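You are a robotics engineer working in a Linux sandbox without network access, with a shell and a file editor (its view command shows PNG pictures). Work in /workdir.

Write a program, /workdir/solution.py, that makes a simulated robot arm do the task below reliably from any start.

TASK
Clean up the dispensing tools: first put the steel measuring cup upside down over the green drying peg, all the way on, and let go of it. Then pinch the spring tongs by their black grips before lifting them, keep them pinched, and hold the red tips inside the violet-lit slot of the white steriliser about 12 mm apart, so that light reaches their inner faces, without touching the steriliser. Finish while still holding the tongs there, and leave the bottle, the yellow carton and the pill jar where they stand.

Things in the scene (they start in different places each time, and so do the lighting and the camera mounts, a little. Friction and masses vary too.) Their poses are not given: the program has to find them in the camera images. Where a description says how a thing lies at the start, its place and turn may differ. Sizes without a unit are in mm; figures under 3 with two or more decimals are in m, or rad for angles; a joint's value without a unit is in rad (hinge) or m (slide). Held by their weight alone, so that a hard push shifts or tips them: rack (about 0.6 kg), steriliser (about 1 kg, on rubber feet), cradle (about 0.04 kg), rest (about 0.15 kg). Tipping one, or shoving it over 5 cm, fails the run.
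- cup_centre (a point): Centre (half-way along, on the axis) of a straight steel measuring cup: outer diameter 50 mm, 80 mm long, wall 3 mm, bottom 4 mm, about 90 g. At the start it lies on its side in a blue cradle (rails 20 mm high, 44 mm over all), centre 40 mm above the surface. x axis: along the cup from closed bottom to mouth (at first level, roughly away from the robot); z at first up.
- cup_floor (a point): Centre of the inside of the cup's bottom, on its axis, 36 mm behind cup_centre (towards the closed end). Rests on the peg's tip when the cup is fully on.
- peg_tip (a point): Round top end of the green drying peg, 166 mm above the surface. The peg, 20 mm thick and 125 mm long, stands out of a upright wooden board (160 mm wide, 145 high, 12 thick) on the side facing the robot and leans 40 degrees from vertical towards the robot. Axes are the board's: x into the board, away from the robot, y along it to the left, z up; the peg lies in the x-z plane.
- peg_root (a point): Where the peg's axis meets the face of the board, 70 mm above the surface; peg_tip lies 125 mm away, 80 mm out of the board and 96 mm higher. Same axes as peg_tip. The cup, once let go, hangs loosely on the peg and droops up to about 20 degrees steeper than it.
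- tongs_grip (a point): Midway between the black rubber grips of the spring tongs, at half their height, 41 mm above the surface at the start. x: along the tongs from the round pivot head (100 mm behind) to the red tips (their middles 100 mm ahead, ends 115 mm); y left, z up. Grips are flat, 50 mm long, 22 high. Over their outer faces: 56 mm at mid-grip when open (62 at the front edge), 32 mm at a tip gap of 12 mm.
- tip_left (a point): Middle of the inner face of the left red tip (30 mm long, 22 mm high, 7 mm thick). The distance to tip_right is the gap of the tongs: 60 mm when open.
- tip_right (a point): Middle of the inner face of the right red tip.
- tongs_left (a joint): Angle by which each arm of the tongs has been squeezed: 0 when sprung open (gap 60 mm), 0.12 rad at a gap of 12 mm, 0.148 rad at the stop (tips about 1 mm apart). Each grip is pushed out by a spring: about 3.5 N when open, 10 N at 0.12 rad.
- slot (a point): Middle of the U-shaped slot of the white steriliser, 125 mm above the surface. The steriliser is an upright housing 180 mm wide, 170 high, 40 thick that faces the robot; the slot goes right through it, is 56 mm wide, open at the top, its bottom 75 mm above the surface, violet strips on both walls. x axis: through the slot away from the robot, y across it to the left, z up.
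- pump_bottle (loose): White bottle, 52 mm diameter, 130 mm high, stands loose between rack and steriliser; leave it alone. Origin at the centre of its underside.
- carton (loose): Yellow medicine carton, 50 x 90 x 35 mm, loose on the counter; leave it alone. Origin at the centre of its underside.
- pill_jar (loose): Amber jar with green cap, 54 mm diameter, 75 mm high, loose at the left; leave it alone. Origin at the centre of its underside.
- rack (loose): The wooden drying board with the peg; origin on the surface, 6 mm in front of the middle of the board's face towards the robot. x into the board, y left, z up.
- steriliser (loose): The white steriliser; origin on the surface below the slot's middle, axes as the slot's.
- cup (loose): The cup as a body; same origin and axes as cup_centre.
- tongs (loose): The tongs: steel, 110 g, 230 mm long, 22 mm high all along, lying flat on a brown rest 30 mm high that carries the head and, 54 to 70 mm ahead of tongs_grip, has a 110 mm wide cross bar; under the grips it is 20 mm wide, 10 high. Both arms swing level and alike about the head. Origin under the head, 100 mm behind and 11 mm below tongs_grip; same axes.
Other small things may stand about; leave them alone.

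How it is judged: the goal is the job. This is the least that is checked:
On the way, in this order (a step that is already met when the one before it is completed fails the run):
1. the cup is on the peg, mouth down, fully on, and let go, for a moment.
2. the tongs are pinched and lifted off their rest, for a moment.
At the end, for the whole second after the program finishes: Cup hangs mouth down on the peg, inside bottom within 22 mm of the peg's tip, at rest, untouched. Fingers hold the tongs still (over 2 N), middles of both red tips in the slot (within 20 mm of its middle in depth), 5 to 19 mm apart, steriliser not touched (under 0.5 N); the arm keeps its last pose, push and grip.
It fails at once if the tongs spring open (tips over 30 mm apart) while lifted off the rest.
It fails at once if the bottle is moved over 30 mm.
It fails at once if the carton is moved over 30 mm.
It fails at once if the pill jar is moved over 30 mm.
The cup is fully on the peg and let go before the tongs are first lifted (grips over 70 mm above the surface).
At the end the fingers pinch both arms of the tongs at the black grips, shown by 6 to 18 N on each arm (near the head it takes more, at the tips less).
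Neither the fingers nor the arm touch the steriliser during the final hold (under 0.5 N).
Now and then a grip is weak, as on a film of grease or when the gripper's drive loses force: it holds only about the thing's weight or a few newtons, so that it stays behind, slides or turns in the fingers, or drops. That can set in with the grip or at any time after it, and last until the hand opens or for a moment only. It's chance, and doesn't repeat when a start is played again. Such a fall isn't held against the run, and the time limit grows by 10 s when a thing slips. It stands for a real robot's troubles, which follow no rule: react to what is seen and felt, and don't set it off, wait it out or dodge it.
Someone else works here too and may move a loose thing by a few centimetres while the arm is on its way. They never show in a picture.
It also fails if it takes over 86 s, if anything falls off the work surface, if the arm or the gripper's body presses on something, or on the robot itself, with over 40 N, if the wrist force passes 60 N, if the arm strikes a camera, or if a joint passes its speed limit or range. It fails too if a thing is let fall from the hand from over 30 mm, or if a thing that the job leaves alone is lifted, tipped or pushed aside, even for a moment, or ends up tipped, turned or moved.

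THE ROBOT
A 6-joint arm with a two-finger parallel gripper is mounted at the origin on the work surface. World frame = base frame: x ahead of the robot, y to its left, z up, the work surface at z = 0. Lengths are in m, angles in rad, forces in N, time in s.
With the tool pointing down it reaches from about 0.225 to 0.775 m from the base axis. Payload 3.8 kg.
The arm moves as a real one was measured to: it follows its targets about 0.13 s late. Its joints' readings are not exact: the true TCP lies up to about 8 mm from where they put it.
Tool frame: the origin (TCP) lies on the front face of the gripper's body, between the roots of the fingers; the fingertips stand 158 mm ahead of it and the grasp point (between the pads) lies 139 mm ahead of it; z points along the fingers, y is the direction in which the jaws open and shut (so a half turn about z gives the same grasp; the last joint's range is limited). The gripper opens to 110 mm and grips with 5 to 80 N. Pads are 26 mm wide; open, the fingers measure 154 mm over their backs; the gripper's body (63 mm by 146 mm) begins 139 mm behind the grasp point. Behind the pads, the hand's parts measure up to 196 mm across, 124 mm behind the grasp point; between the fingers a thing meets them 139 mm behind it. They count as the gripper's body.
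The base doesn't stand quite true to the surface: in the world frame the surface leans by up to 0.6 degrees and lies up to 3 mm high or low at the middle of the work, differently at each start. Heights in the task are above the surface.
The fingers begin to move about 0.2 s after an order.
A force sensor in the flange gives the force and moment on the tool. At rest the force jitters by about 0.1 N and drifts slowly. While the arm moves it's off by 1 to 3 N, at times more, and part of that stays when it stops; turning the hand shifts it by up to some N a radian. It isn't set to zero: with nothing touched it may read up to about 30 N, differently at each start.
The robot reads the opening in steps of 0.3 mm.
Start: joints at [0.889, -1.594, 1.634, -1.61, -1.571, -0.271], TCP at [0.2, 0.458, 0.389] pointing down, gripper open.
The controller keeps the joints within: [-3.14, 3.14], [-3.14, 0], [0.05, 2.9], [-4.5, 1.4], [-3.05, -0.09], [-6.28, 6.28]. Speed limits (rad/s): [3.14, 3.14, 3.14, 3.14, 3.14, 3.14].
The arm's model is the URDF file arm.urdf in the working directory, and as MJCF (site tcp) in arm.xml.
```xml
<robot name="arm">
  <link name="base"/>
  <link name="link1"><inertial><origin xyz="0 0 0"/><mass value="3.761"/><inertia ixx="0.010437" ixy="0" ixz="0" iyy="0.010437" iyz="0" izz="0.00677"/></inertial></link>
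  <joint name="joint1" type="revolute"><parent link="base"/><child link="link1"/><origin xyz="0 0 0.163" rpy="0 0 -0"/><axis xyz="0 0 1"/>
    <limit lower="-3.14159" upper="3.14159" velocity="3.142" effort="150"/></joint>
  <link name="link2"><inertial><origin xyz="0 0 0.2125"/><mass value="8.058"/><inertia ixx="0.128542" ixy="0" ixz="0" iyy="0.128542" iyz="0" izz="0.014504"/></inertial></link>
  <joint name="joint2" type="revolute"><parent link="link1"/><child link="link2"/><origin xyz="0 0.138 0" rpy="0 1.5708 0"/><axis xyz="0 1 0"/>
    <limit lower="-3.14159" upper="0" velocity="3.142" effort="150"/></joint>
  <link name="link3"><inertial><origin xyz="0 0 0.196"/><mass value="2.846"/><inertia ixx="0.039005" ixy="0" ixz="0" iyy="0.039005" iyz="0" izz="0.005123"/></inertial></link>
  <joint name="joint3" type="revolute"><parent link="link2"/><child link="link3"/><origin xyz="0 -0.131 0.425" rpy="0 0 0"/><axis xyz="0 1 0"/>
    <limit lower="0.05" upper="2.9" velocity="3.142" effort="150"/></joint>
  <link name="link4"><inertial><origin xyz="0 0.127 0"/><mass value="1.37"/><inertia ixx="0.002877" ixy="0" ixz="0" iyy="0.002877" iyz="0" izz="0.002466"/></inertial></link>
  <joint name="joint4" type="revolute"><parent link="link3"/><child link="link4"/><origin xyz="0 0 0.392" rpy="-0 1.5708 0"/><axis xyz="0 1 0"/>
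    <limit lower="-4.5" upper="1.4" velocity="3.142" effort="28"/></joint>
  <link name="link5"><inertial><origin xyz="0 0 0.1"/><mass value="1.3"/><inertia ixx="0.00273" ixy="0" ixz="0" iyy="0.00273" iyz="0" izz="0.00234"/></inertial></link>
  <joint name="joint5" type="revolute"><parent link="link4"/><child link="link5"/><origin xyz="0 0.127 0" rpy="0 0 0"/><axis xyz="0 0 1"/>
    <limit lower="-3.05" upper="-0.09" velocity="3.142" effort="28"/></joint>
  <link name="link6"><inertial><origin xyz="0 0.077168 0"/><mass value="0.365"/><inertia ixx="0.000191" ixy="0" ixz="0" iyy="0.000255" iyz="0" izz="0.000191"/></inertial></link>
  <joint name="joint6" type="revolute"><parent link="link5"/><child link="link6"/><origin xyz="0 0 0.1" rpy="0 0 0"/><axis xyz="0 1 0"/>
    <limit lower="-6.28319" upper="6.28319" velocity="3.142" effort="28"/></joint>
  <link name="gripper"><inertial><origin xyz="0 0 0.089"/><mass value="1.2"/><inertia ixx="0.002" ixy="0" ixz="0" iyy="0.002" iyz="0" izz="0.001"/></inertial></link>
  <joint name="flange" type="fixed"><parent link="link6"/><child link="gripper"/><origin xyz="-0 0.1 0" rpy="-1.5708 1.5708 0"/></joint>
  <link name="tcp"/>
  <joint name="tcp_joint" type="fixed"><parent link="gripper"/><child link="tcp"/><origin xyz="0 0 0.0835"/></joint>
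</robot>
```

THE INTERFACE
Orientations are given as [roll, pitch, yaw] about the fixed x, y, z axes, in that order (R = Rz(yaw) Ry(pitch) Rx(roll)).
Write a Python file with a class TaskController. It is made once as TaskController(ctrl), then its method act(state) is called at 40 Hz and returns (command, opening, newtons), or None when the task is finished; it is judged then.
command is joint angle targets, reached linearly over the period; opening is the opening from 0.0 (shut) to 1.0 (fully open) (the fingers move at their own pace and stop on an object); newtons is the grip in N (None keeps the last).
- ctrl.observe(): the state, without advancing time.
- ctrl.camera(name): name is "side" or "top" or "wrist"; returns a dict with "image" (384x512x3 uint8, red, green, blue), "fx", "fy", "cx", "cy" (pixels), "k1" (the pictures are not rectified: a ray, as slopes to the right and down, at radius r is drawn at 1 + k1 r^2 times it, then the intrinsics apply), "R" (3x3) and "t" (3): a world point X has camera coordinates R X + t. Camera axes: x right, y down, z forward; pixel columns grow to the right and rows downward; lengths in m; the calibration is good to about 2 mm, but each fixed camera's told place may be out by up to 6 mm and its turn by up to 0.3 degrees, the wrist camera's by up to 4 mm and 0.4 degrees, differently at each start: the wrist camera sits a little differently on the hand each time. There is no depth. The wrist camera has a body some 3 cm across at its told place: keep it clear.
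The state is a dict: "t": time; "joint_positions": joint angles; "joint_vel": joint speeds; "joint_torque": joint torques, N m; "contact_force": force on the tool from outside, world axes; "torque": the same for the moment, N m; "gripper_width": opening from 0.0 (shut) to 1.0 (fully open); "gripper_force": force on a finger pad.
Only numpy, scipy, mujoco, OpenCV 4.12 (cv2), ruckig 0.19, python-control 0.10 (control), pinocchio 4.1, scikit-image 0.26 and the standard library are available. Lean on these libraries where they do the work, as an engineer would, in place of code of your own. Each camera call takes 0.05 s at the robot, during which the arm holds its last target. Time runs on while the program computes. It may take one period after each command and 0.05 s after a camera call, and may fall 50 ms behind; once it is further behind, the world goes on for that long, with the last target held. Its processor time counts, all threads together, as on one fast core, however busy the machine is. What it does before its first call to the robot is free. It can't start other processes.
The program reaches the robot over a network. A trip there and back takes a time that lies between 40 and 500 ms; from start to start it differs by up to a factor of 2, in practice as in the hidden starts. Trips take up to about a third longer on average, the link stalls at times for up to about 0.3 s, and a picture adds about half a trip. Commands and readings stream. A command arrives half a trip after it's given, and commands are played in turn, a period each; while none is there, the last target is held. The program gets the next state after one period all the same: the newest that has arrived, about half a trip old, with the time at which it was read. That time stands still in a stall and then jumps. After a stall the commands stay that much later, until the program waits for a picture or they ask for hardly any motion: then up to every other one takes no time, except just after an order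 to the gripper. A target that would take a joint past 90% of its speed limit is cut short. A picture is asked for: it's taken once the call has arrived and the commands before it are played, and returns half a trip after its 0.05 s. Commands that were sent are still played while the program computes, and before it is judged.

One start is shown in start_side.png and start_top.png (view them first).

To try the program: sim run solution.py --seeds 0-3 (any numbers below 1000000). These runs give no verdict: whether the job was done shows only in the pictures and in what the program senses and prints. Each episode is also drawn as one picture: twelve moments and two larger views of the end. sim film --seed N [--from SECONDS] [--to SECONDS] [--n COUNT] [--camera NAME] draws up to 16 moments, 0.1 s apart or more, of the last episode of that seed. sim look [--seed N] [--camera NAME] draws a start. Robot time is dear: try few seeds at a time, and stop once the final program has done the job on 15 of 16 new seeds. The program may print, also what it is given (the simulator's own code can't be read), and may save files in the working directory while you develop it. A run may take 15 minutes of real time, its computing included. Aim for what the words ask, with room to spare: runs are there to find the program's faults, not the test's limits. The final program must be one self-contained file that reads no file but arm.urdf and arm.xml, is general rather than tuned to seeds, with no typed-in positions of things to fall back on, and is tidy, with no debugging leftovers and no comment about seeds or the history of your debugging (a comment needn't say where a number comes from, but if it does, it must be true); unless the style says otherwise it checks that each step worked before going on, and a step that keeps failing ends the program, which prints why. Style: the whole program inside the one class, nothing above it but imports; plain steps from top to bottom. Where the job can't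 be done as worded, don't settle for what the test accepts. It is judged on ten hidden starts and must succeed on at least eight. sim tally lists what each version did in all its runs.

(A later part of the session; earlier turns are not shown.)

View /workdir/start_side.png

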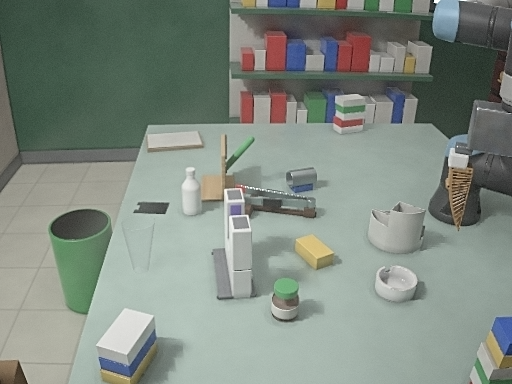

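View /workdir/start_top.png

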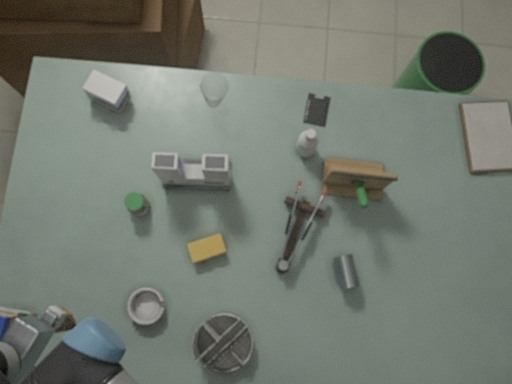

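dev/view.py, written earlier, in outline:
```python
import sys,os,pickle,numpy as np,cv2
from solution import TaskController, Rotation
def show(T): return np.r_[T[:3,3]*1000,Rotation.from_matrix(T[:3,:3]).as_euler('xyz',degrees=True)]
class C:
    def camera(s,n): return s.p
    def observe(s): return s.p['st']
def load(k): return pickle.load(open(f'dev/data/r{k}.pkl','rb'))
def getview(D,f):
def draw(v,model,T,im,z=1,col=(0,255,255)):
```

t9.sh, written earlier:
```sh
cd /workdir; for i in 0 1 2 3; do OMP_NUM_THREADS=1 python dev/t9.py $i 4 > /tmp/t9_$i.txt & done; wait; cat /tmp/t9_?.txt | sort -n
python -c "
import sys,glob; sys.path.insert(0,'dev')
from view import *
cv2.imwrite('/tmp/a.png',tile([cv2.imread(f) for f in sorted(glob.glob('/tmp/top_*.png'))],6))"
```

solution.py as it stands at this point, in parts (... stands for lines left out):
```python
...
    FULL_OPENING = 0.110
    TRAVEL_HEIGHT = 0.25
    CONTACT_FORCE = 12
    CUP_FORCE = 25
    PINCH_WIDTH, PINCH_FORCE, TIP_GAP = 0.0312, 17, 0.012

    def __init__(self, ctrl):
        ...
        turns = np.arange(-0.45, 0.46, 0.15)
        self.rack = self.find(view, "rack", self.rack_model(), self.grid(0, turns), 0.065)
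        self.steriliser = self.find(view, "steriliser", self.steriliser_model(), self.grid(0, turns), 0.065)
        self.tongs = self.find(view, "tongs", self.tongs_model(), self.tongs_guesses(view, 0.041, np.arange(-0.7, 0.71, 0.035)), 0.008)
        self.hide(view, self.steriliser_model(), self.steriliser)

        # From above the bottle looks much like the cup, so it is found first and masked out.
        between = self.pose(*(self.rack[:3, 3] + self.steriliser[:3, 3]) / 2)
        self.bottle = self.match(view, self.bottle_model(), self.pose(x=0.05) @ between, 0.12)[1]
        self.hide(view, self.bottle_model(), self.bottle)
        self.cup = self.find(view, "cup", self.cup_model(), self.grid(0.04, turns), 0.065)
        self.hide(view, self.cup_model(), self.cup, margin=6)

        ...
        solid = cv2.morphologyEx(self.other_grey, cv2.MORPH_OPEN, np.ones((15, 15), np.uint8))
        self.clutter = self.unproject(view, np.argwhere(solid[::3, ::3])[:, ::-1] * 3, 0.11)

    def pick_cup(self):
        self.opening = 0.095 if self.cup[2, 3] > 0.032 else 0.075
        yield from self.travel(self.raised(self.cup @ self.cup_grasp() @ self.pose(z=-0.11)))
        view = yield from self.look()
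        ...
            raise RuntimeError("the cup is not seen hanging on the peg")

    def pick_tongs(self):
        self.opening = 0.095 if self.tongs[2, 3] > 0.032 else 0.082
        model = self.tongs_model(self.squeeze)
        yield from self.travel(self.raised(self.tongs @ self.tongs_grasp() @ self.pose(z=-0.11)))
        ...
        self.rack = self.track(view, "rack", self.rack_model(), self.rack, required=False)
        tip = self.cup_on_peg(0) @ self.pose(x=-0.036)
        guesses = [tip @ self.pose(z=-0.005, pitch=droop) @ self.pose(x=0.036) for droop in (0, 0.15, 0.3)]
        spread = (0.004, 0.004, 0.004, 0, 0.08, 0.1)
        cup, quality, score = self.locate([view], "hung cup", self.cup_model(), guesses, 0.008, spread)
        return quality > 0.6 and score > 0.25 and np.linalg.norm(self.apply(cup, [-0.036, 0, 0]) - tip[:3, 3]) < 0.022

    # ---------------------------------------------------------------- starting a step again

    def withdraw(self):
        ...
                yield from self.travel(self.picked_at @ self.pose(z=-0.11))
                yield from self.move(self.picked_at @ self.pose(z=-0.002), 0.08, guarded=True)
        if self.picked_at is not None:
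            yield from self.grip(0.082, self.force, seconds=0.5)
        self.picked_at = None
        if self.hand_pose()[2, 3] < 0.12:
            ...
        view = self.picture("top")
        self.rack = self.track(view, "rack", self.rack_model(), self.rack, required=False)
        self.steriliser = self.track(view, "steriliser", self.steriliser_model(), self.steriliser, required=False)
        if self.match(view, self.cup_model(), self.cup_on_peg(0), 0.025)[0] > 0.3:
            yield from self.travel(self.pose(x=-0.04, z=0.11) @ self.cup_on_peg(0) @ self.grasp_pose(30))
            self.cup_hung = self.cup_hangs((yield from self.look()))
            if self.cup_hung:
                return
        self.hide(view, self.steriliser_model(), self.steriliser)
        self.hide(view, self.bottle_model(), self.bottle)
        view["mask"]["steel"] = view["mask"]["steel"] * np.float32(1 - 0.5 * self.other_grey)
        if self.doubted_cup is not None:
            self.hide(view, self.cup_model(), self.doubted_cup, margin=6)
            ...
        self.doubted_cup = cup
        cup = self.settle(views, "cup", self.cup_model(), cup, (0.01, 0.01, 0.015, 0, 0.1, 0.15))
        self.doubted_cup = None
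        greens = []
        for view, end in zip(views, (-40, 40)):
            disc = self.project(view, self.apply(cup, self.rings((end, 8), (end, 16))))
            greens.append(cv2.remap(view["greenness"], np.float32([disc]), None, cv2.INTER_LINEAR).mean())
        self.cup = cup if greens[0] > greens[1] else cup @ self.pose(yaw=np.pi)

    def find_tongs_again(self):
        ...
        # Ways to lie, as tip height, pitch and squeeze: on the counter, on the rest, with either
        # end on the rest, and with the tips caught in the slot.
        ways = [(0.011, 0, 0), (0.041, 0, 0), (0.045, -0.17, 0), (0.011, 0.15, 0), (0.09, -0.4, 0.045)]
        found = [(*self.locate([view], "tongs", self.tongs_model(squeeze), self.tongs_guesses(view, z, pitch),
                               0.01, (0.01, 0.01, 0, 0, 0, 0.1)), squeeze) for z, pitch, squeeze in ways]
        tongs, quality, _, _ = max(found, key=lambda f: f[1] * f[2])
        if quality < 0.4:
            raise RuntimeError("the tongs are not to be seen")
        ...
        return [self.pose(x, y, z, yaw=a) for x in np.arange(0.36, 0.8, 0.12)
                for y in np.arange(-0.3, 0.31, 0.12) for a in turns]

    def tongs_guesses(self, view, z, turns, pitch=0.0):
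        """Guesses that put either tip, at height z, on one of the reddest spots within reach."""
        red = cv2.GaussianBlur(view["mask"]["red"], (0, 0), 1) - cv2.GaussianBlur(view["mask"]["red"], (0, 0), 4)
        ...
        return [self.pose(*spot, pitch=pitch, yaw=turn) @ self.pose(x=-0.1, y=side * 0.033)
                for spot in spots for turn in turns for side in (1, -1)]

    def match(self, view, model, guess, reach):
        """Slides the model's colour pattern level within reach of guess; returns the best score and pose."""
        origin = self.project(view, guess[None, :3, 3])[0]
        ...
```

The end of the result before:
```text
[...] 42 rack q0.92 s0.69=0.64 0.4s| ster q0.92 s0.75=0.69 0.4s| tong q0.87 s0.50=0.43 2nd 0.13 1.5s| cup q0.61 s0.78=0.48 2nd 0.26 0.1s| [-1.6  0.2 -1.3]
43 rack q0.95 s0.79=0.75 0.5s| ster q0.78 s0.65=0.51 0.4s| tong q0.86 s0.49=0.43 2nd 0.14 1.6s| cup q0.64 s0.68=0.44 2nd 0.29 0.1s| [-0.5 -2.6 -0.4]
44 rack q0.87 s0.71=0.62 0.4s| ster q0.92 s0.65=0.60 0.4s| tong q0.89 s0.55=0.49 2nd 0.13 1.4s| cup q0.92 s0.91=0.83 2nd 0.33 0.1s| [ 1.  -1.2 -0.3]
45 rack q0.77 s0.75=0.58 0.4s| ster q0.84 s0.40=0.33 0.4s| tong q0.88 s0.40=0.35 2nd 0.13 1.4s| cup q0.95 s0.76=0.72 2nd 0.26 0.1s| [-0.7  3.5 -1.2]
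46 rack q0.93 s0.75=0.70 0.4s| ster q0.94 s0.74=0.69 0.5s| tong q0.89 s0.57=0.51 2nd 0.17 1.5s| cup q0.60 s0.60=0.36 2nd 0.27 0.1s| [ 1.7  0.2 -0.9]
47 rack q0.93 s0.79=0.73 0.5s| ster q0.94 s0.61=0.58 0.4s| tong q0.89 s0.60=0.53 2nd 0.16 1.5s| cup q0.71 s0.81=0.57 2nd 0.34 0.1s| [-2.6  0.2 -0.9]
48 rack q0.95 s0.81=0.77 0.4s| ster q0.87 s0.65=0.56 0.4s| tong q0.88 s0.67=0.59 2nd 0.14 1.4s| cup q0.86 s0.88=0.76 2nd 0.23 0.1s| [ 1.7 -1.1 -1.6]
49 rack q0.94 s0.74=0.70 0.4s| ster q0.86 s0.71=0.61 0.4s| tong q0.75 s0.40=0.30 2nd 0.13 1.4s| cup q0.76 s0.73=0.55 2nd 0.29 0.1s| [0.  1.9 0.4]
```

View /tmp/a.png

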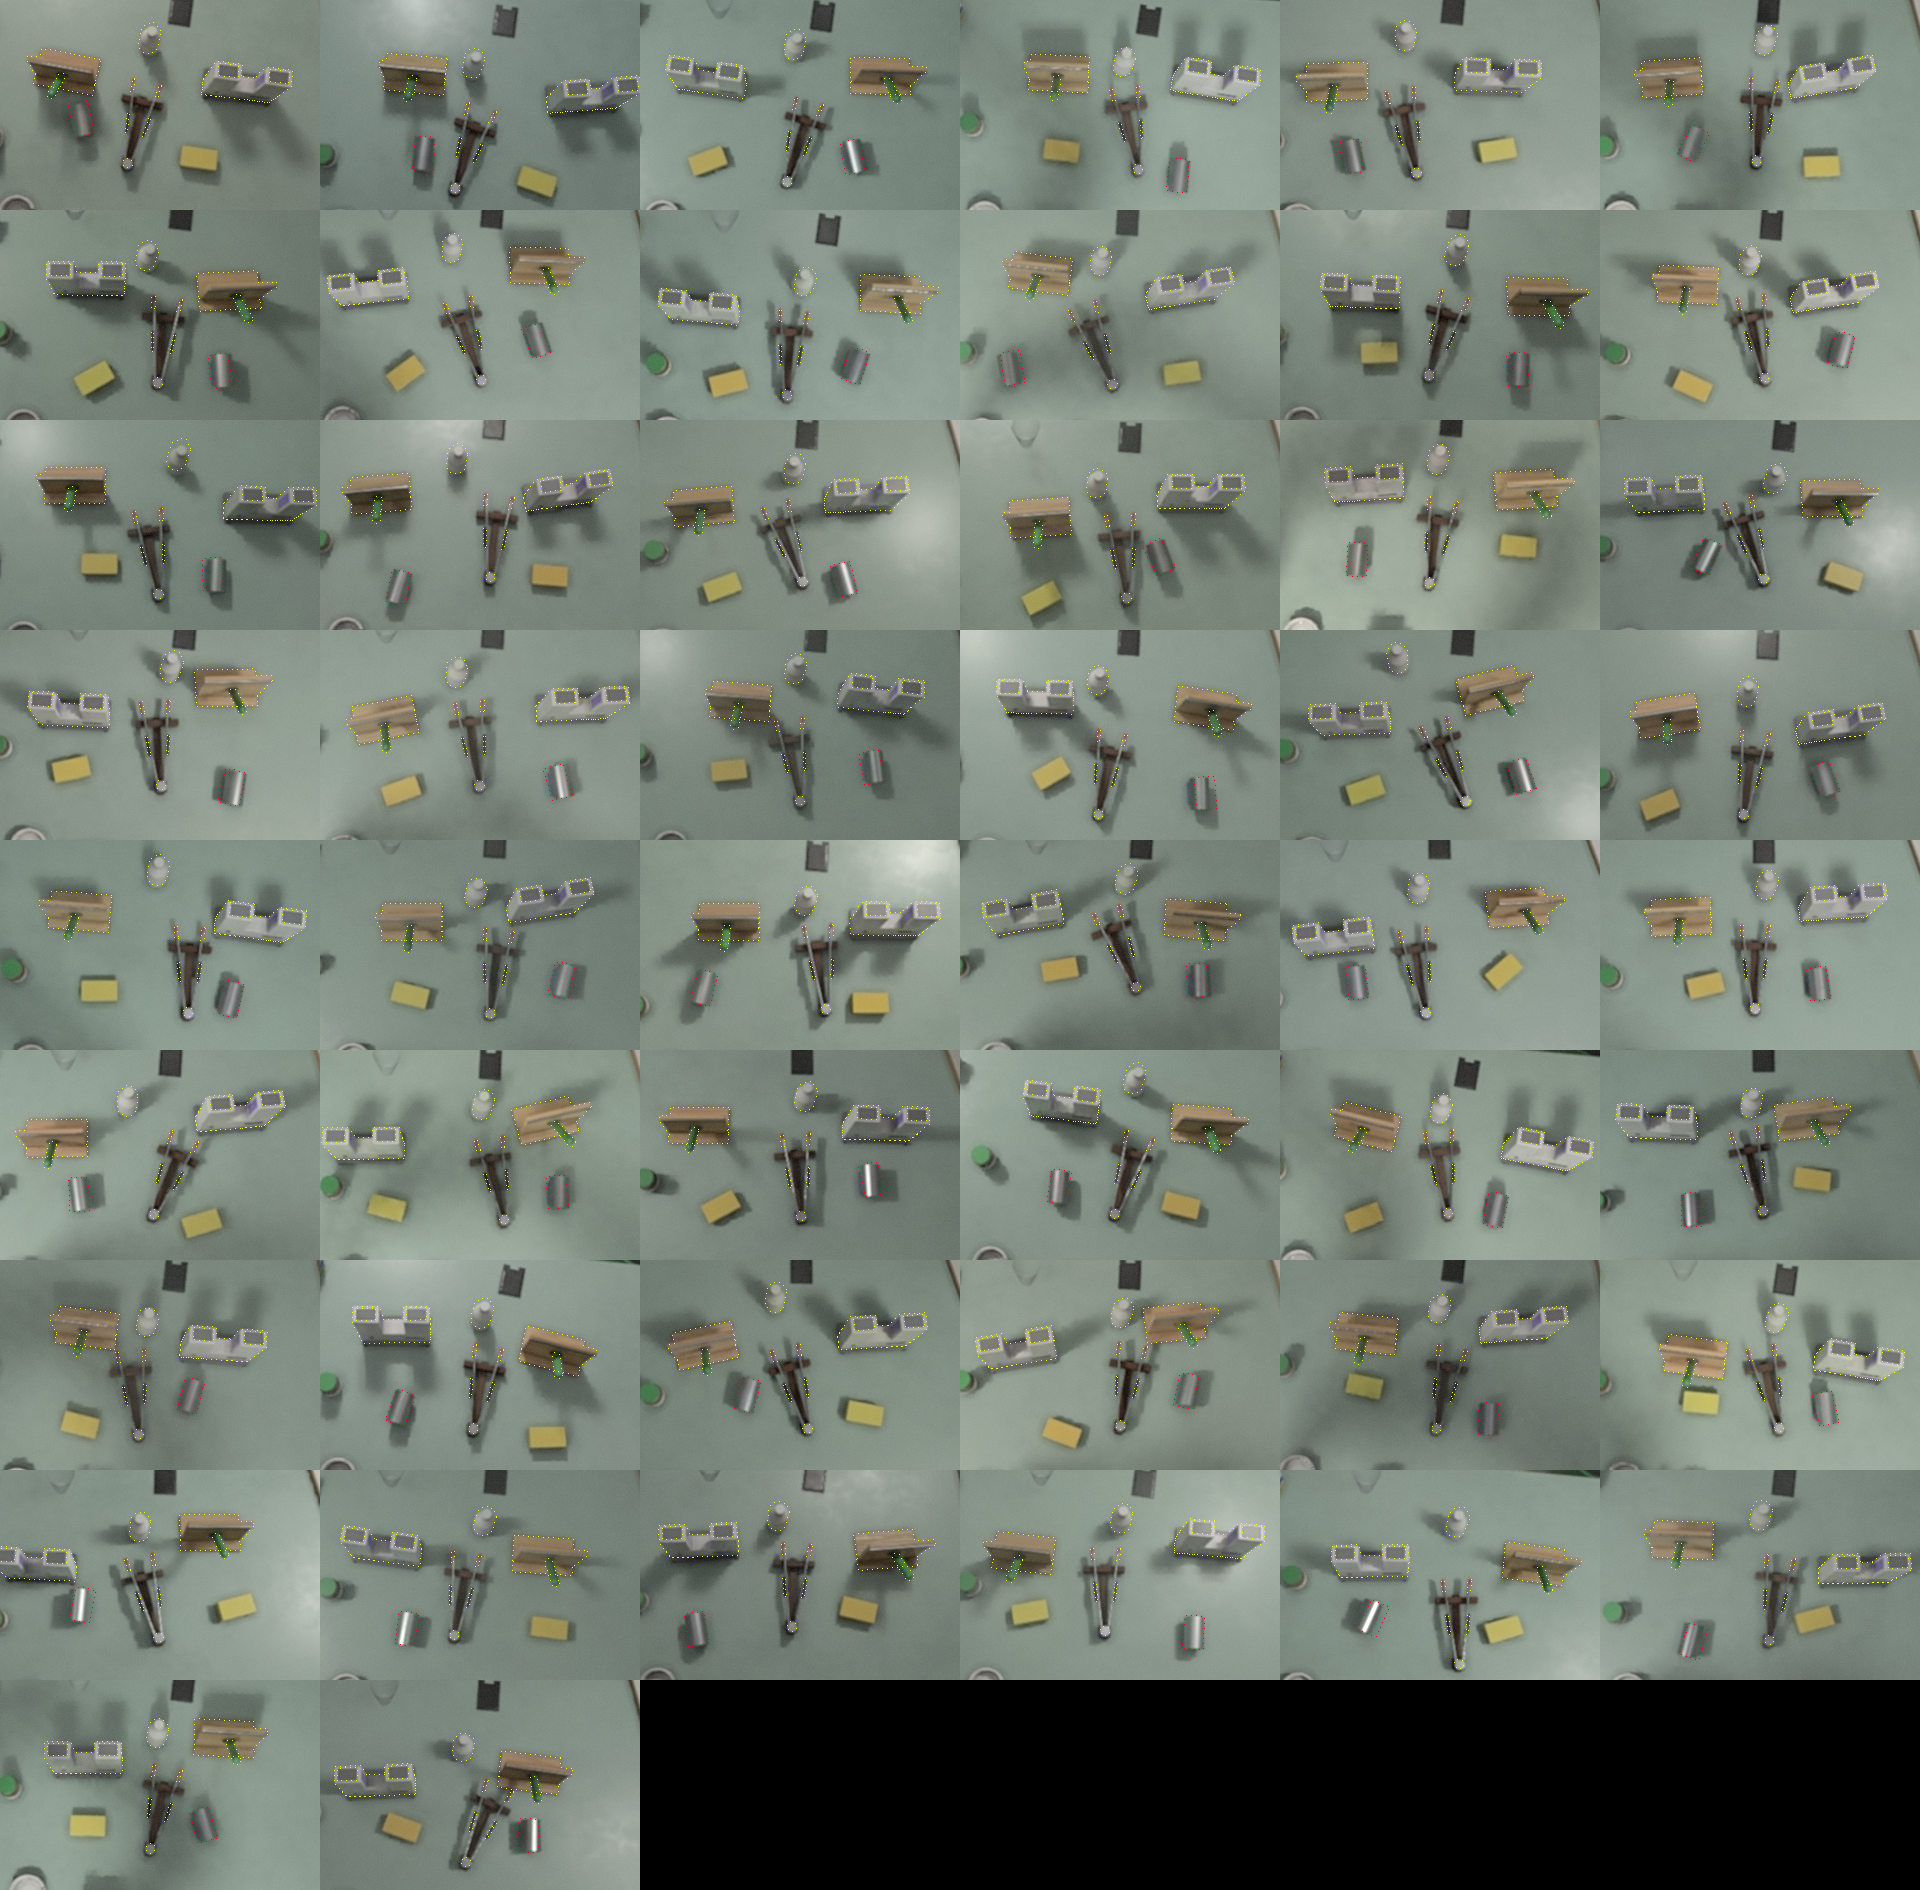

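```bash
cd /workdir; python - <<'E'
s=open('solution.py').read()
def rep(a,b):
    global s
    assert a in s,a
    s=s.replace(a,b)
a=s.index('    def tongs_guesses'); b=s.index('    def match(')
s=s[:a]+'''    def tongs_guesses(self, view, model, z, pitch=0.0):
        """Puts a tip, at height z, on each of the reddest spots and turns the tongs to suit their other parts."""
        spots = {colour: cv2.GaussianBlur(view["mask"][colour], (0, 0), 1.2)
                 - cv2.GaussianBlur(view["mask"][colour], (0, 0), 5) for colour in ("red", "black", "white")}
        red = spots["red"]
        rows, columns = np.nonzero((red == cv2.dilate(red, np.ones((11, 11)))) & (red > 0.05))
        places = self.unproject(view, np.c_[columns, rows][np.argsort(-red[rows, columns])], z)
        places = [p for p in places if p[0] > 0.25 and np.hypot(p[0], p[1]) < 0.85][:12]
        middles = [(colour, vertices.mean(axis=0)) for colour, vertices in model]
        yaws = np.arange(-np.pi, np.pi, 0.02)
        turns = Rotation.from_euler("yz", np.c_[np.full_like(yaws, pitch), yaws])
        guesses = []
        for place, tip in itertools.product(places, [m for colour, m in middles if colour == "red"]):
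            origins = place - turns.apply(tip)
            score = sum(self.sample(view, spots[colour], origins + turns.apply(m)) for colour, m in middles)
            best = np.argmax(score)
            guesses.append(self.pose(*origins[best], pitch=pitch, yaw=yaws[best]))
        return guesses

    def sample(self, view, image, points):
        """The image's values where the points are seen."""
        return cv2.remap(image, np.float32([self.project(view, points)]), None, cv2.INTER_LINEAR)[0]

'''+s[b:]
rep('''        self.tongs = self.find(view, "tongs", self.tongs_model(), self.tongs_guesses(view, 0.041, np.arange(-0.7, 0.71, 0.035)), 0.008)
''','''        tongs = self.tongs_model()
        self.tongs = self.find(view, "tongs", tongs, self.tongs_guesses(view, tongs, 0.041), 0.008)
''')
a=s.index('        found = [(*self.locate([view], "tongs"'); b=s.index('        tongs, quality, _, _ = max(found')
s=s[:a]+'''        found = []
        for z, pitch, squeeze in ways:
            model = self.tongs_model(squeeze)
            guesses = self.tongs_guesses(view, model, z, pitch)
            found.append((*self.locate([view], "tongs", model, guesses, 0.008, (0.01, 0.01, 0, 0, 0, 0.1)), squeeze))
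'''+s[b:]
a=s.index('        greens = []'); b=s.index('        self.cup = cup if greens')
s=s[:a]+'''        greens = [self.sample(view, view["greenness"], self.apply(cup, self.rings((end, 8), (end, 16)))).mean()
                  for view, end in zip(views, (-40, 40))]
'''+s[b:]
a=s.index('        self.cup = self.find(view, "cup", self.cup_model(), self.grid(0.04'); b=s.index('    def pick_cup')
s=s[:a]+'''
        # Grey patches wider than the cup are other things, to be kept clear of as if 110 mm high.
        grey = np.uint8(view["mask"]["grey"] > 0.5) * view["free"]
        wide = cv2.morphologyEx(grey, cv2.MORPH_OPEN, cv2.getStructuringElement(cv2.MORPH_ELLIPSE, (29, 29)))
        self.clutter = self.unproject(view, np.argwhere(wide[::3, ::3])[:, ::-1] * 3, 0.11)
        view["free"][wide > 0] = 0
        self.cup = self.find(view, "cup", self.cup_model(), self.grid(0.04, turns), 0.065)

        # How much a grey pixel counts if the cup has to be found again.
        self.hide(view, self.cup_model(), self.cup, margin=6)
        self.cup_weight = np.float32((1 - 0.5 * grey * view["free"]) * (1 - wide))

'''+s[b:]
rep('np.float32(1 - 0.5 * self.other_grey)','self.cup_weight')
rep('self.opening = 0.095 if self.cup[2, 3] > 0.032 else 0.075','self.opening = self.CUP_OPENING')
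rep('self.opening = 0.095 if self.tongs[2, 3] > 0.032 else 0.082','self.opening = self.TONGS_OPENING')
rep('    CUP_FORCE = 25\n','    CUP_OPENING, CUP_FORCE = 0.072, 25\n    TONGS_OPENING = 0.082\n')
rep('self.grip(0.082, self.force','self.grip(self.TONGS_OPENING, self.force')
a=s.index('        spread = (0.004, 0.004, 0.004, 0, 0.08, 0.1)'); b=s.index('    # ---------------------------------------------------------------- starting')
s=s[:a]+'''        spread = (0.005, 0.005, 0.005, 0, 0.08, 0.1)
        cup, quality = max((self.fit([view], self.cup_model(), T, spread, (12, 8, 5, 3, 2)) for T in guesses),
                           key=lambda result: result[1])
        return quality > 0.68 and np.linalg.norm(self.apply(cup, [-0.036, 0, 0]) - tip[:3, 3]) < 0.022

'''+s[b:]
rep('''        if self.match(view, self.cup_model(), self.cup_on_peg(0), 0.025)[0] > 0.3:
''','''        peg_end = self.apply(self.cup_on_peg(0), self.rings((-26, 3), (-6, 3)))
        if self.sample(view, cv2.dilate(view["mask"]["green"], np.ones((9, 9))), peg_end).mean() < 0.5:
''')
open('solution.py','w').write(s)
E
bash dev/t9.sh | awk -F'|' '{print $3,$4}' ; cat > dev/t10.py <<'E'
from view import *
F0=s.fit
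def spy(*a,**k):
    r=F0(*a,**k); spy.q.append(r); return r
s.fit=spy
for k in range(19):
    if k==15: continue
    D=load(k); fs=[f for f in D['fits'] if f['name']=='hung cup']
    rk=[f for f in D['fits'] if f['name']=='rack' and f['hand'] is not None and f['r'][1]>.55]
    for f in fs+rk[1:2]:
        v=getview(D,f); s.rack=[r for r in rk if r['pic']<=f['pic']][-1]['r'][0]; spy.q=[]; ok=s.cup_hangs(v); T,q=max(spy.q[-3:],key=lambda r:r[1])
        print(k,f['name'],ok,'%.2f'%q,(s.apply(np.linalg.inv(s.cup_on_peg(0))@T,[-.036,0,0])+[.036,0,0])*1000)
    for f in D['fits']:
        if f['name']=='rack' and f['hand'] is None:
            v=getview(D,f); s.rack=f['r'][0]; print('     top',f['pic'],s.sample(v,cv2.dilate(v["mask"]["green"], np.ones((9, 9))),s.apply(s.cup_on_peg(0), s.rings((-26, 3), (-6, 3)))).mean())
E
python dev/t10.py; python dev/view.py 18 | tail -25
```

View /tmp/a.png

```text
 tong q0.84 s0.55=0.46 2nd 0.09 0.2s  cup q0.64 s0.83=0.53 2nd 0.22 0.1s
 tong q0.87 s0.55=0.48 2nd 0.06 0.1s  cup q0.93 s0.83=0.77 2nd 0.29 0.1s
 tong q0.82 s0.53=0.44 2nd 0.05 0.2s  cup q0.76 s0.85=0.65 2nd 0.27 0.1s
 tong q0.89 s0.62=0.55 2nd 0.11 0.1s  cup q0.92 s0.85=0.78 2nd 0.23 0.1s
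 tong q0.86 s0.57=0.49 2nd 0.05 0.1s  cup q0.75 s0.82=0.61 2nd 0.25 0.1s
 tong q0.89 s0.60=0.53 2nd 0.04 0.1s  cup q0.60 s0.84=0.50 2nd 0.19 0.1s
 tong q0.86 s0.46=0.39 2nd 0.09 0.1s  cup q0.83 s0.87=0.72 2nd 0.24 0.1s
 tong q0.87 s0.59=0.51 2nd 0.05 0.1s  cup q0.97 s0.84=0.82 2nd 0.21 0.1s
 tong q0.84 s0.56=0.47 2nd 0.05 0.2s  cup q0.86 s0.88=0.75 2nd 0.26 0.1s
 tong q0.85 s0.57=0.49 2nd 0.10 0.1s  cup q0.63 s0.79=0.50 2nd 0.25 0.1s
 tong q0.88 s0.54=0.47 2nd 0.14 0.1s  cup q0.83 s0.87=0.72 2nd 0.20 0.1s
 tong q0.83 s0.54=0.45 2nd 0.12 0.1s  cup q0.88 s0.86=0.75 2nd 0.22 0.1s
 tong q0.90 s0.65=0.59 2nd 0.08 0.1s  cup q0.79 s0.73=0.57 2nd 0.27 0.1s
 tong q0.90 s0.59=0.53 2nd 0.06 0.1s  cup q0.94 s0.87=0.82 2nd 0.23 0.1s
 tong q0.86 s0.43=0.37 2nd 0.10 0.1s  cup q0.94 s0.78=0.73 2nd 0.29 0.1s
 tong q0.86 s0.61=0.52 2nd 0.09 0.1s  cup q0.91 s0.83=0.76 2nd 0.23 0.1s
 tong q0.87 s0.57=0.50 2nd 0.16 0.1s  cup q0.80 s0.71=0.56 2nd 0.22 0.1s
 tong q0.89 s0.56=0.50 2nd 0.14 0.1s  cup q0.73 s0.72=0.53 2nd 0.23 0.1s
 tong q0.83 s0.55=0.46 2nd 0.10 0.1s  cup q0.82 s0.75=0.61 2nd 0.20 0.1s
 tong q0.91 s0.58=0.53 2nd 0.16 0.1s  cup q0.84 s0.80=0.67 2nd 0.24 0.1s
 tong q0.90 s0.56=0.51 2nd 0.05 0.1s  cup q0.74 s0.61=0.46 2nd 0.24 0.1s
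 tong q0.88 s0.57=0.50 2nd 0.04 0.1s  cup q0.78 s0.64=0.49 2nd 0.20 0.1s
 tong q0.87 s0.54=0.47 2nd 0.11 0.1s  cup q0.95 s0.80=0.76 2nd 0.23 0.1s
 tong q0.88 s0.57=0.50 2nd 0.03 0.1s  cup q0.98 s0.87=0.86 2nd 0.20 0.1s
 tong q0.90 s0.59=0.53 2nd 0.08 0.1s  cup q0.90 s0.93=0.83 2nd 0.24 0.1s
 tong q0.89 s0.50=0.45 2nd 0.06 0.1s  cup q0.78 s0.88=0.68 2nd 0.32 0.1s
 tong q0.86 s0.50=0.43 2nd 0.05 0.1s  cup q0.73 s0.86=0.63 2nd 0.23 0.1s
 tong q0.92 s0.54=0.49 2nd 0.08 0.1s  cup q0.82 s0.84=0.68 2nd 0.24 0.1s
 tong q0.89 s0.59=0.52 2nd 0.09 0.1s  cup q0.76 s0.88=0.67 2nd 0.34 0.1s
 tong q0.88 s0.58=0.51 2nd 0.04 0.1s  cup q0.87 s0.83=0.72 2nd 0.23 0.1s
 tong q0.80 s0.57=0.46 2nd 0.05 0.1s  cup q0.67 s0.85=0.57 2nd 0.20 0.1s
 tong q0.94 s0.68=0.64 2nd 0.11 0.2s  cup q0.80 s0.80=0.64 2nd 0.24 0.1s
 tong q0.89 s0.50=0.44 2nd 0.06 0.1s  cup q0.85 s0.81=0.69 2nd 0.27 0.1s
 tong q0.84 s0.50=0.42 2nd 0.05 0.1s  cup q0.88 s0.89=0.78 2nd 0.24 0.1s
 tong q0.94 s0.64=0.60 2nd 0.04 0.1s  cup q0.95 s0.91=0.87 2nd 0.26 0.1s
 tong q0.92 s0.56=0.52 2nd 0.06 0.1s  cup q0.98 s0.82=0.80 2nd 0.30 0.1s
 tong q0.85 s0.57=0.49 2nd 0.06 0.1s  cup q1.00 s0.86=0.86 2nd 0.29 0.1s
 tong q0.86 s0.59=0.50 2nd 0.09 0.1s  cup q0.79 s0.75=0.59 2nd 0.19 0.1s
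 tong q0.89 s0.59=0.53 2nd 0.11 0.1s  cup q0.92 s0.91=0.83 2nd 0.24 0.1s
 tong q0.85 s0.50=0.43 2nd 0.09 0.1s  cup q0.77 s0.79=0.61 2nd 0.20 0.1s
 tong q0.90 s0.66=0.60 2nd 0.08 0.1s  cup q0.90 s0.84=0.76 2nd 0.27 0.1s
 tong q0.89 s0.57=0.51 2nd 0.13 0.1s  cup q0.90 s0.86=0.77 2nd 0.21 0.1s
 tong q0.83 s0.45=0.37 2nd 0.12 0.1s  cup q0.61 s0.78=0.48 2nd 0.33 0.1s
 tong q0.86 s0.48=0.41 2nd 0.03 0.2s  cup q0.64 s0.68=0.44 2nd 0.25 0.1s
 tong q0.87 s0.56=0.49 2nd 0.07 0.1s  cup q0.92 s0.91=0.83 2nd 0.33 0.1s
 tong q0.86 s0.39=0.34 2nd 0.11 0.1s  cup q0.95 s0.76=0.72 2nd 0.32 0.1s
 tong q0.88 s0.52=0.46 2nd 0.14 0.1s  cup q0.60 s0.60=0.36 2nd 0.18 0.1s
 tong q0.90 s0.59=0.54 2nd 0.15 0.1s  cup q0.71 s0.81=0.57 2nd 0.20 0.1s
 tong q0.89 s0.66=0.59 2nd 0.06 0.1s  cup q0.86 s0.88=0.76 2nd 0.18 0.1s
 tong q0.74 s0.39=0.29 2nd 0.11 0.1s  cup q0.76 s0.73=0.55 2nd 0.26 0.1s
0 rack False 0.27 [-1.8 -7.6 -8.1]
     top 1 1.0
1 rack False 0.23 [-3.1 -5.8 -8. ]
     top 1 1.0
2 rack False 0.17 [-0.2 -1.8 -5.4]
     top 1 1.0
3 rack False 0.23 [-0.5  6.  -5.8]
     top 1 1.0
4 rack False 0.13 [ 3.8 -4.9  0.1]
     top 1 1.0
5 rack False 0.20 [-1.9  0.9 -1. ]
     top 1 1.0
6 rack False 0.10 [ 5.  -1.9  0.6]
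     top 1 1.0
7 hung cup True 0.83 [ 5.3 -0.6 -8.9]
7 rack False 0.34 [ -1.  -14.4  -6.8]
     top 1 1.0
8 rack False 0.34 [  2.1 -14.9  -4.2]
     top 1 1.0
9 hung cup True 0.88 [ 7.7  0.6 -3.3]
9 rack False 0.27 [-1.6 -8.3 -7.8]
     top 1 1.0
10 hung cup True 0.97 [ 1.2  1.8 -6.9]
10 rack False 0.40 [  7.1 -12.2  -4. ]
     top 1 1.0
11 hung cup True 0.91 [ 2.4  0.4 -2.7]
11 rack False 0.14 [ 1.5  1.3 -4.2]
     top 1 1.0
12 hung cup True 0.96 [ 0.7  0.2 -7.1]
12 rack False 0.40 [  8.8 -15.3  -2. ]
     top 1 1.0
13 hung cup True 0.83 [ 6.3 -0.2 -7. ]
13 rack False 0.33 [-5.  11.3 -8.8]
     top 1 1.0
14 hung cup True 0.88 [ 0.2  0.5 -5.8]
14 rack False 0.23 [-3.  -1.3 -8.4]
     top 1 1.0
     top 5 1.0
     top 10 1.0
16 hung cup True 0.97 [-0.9  2.5 -8.1]
16 hung cup True 0.97 [-0.7  2.2 -4.6]
16 hung cup True 0.96 [-1.2  2.3 -6.8]
16 rack False 0.32 [ -3.6 -12.8  -9.7]
     top 1 1.0
     top 7 1.0
     top 18 0.0
     top 22 0.0
17 hung cup True 0.98 [ -0.2   0.  -10.2]
17 rack False 0.23 [ -1.1 -13.9  -8. ]
     top 1 1.0
18 hung cup True 0.99 [-1.7  1.  -3.6]
18 rack False 0.07 [-5.6  6.2 -7.7]
     top 1 1.0
15 t36.5 w82.0 F0.0 tongs [398.8 189.8  51.6   0.2 -22.9 -11.9] q0.53 s0.33 cpu0.08
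17 t41.5 w110.0 F0.0 tongs [402.9 184.7  33.7  -1.7 -12.5 -13.8] q0.61 s0.45 cpu0.03
17 t41.5 w110.0 F0.0 tongs [400.1 185.2  43.9  -0.2  -9.9 -13.7] q0.60 s0.47 cpu0.03
17 t41.5 w110.0 F0.0 tongs [403.4 184.7  36.8  -0.7 -16.1 -14. ] q0.63 s0.56 cpu0.03
17 t41.5 w110.0 F0.0 tongs [398.1 186.3  39.8   1.6  -2.6 -13. ] q0.52 s0.43 cpu0.03
17 t41.5 w110.0 F0.0 tongs [402.8 189.6  40.7   0.4 -20.3 -11.6] q0.38 s0.48 cpu0.03
17 t41.5 w110.0 F0.0 tongs [402.9 184.8  39.1  -0.6 -17.3 -13.9] q0.63 s0.70 cpu0.18
18 t43.1 w95.0 F0.0 tongs [406.7 182.8  40.   -0.6 -17.3 -13.9] q0.81 s0.68 cpu0.12
19 t44.9 w95.0 F0.0 tongs [406.2 183.2  40.1  -0.6 -17.3 -13.8] q0.86 s0.54 cpu0.12
20 t48.0 w31.3 F10.5 tongs in hand [-3.1 -0.6  0.8  0.   1.6 -0.1] q0.77 s0.36 cpu0.18
20 t48.0 w31.3 F10.5 tongs held hand [-2.8 -0.4 -0.4 -0.   1.3 -0.2] q0.77 s0.00 cpu0.00
21 t49.8 w31.3 F9.8 tongs in hand [-0.4 -0.   1.   0.  -0.1  0.1] q0.77 s0.37 cpu0.12
21 t49.8 w31.3 F9.8 tongs held hand [-0.2  0.1  0.1  0.  -0.1  0. ] q0.76 s0.00 cpu0.00
22 t52.3 w31.3 F9.8 tongs in hand [-0.4 -0.1  0.7  0.   0.2  0. ] q0.78 s0.37 cpu0.13
22 t52.3 w31.3 F9.8 tongs held hand [ 0.   0.  -0.8  0.  -0.   0. ] q0.77 s0.00 cpu0.00
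22 t52.3 w31.3 F9.8 steriliser [630.3 183.3   5.3   0.    0.    1.7] q0.64 s0.43 cpu0.09
23 t53.3 w31.3 F9.8 tongs in hand [-0.2 -0.2  1.4  0.  -0.   0. ] q0.77 s0.37 cpu0.14
23 t53.3 w31.3 F9.8 tongs held hand [-0.1 -0.1  1.   0.  -0.  -0. ] q0.76 s0.00 cpu0.00
23 t53.3 w31.3 F9.8 steriliser [630.4 183.3   5.6   0.    0.    1.5] q0.64 s0.55 cpu0.08
24 t54.7 w31.3 F9.8 tongs in hand [-0.1 -0.1  0.4  0.  -0.   0. ] q0.77 s0.37 cpu0.13
24 t54.7 w31.3 F9.8 tongs held hand [0.1 0.  0.  0.  0.1 0. ] q0.76 s0.00 cpu0.00
24 t54.7 w31.3 F9.8 steriliser [630.  183.4   6.1   0.    0.    1.4] q0.70 s0.61 cpu0.12
25 t56.0 w31.3 F9.8 tongs in hand [-0.2 -0.1  0.3 -0.   0.1  0. ] q0.77 s0.36 cpu0.18
25 t56.0 w31.3 F9.8 tongs held hand [-0.1 -0.  -0.  -0.   0.2  0. ] q0.77 s0.00 cpu0.00
25 t56.0 w31.3 F9.8 steriliser [629.8 183.5   6.2   0.    0.    1.5] q0.75 s0.59 cpu0.17
```

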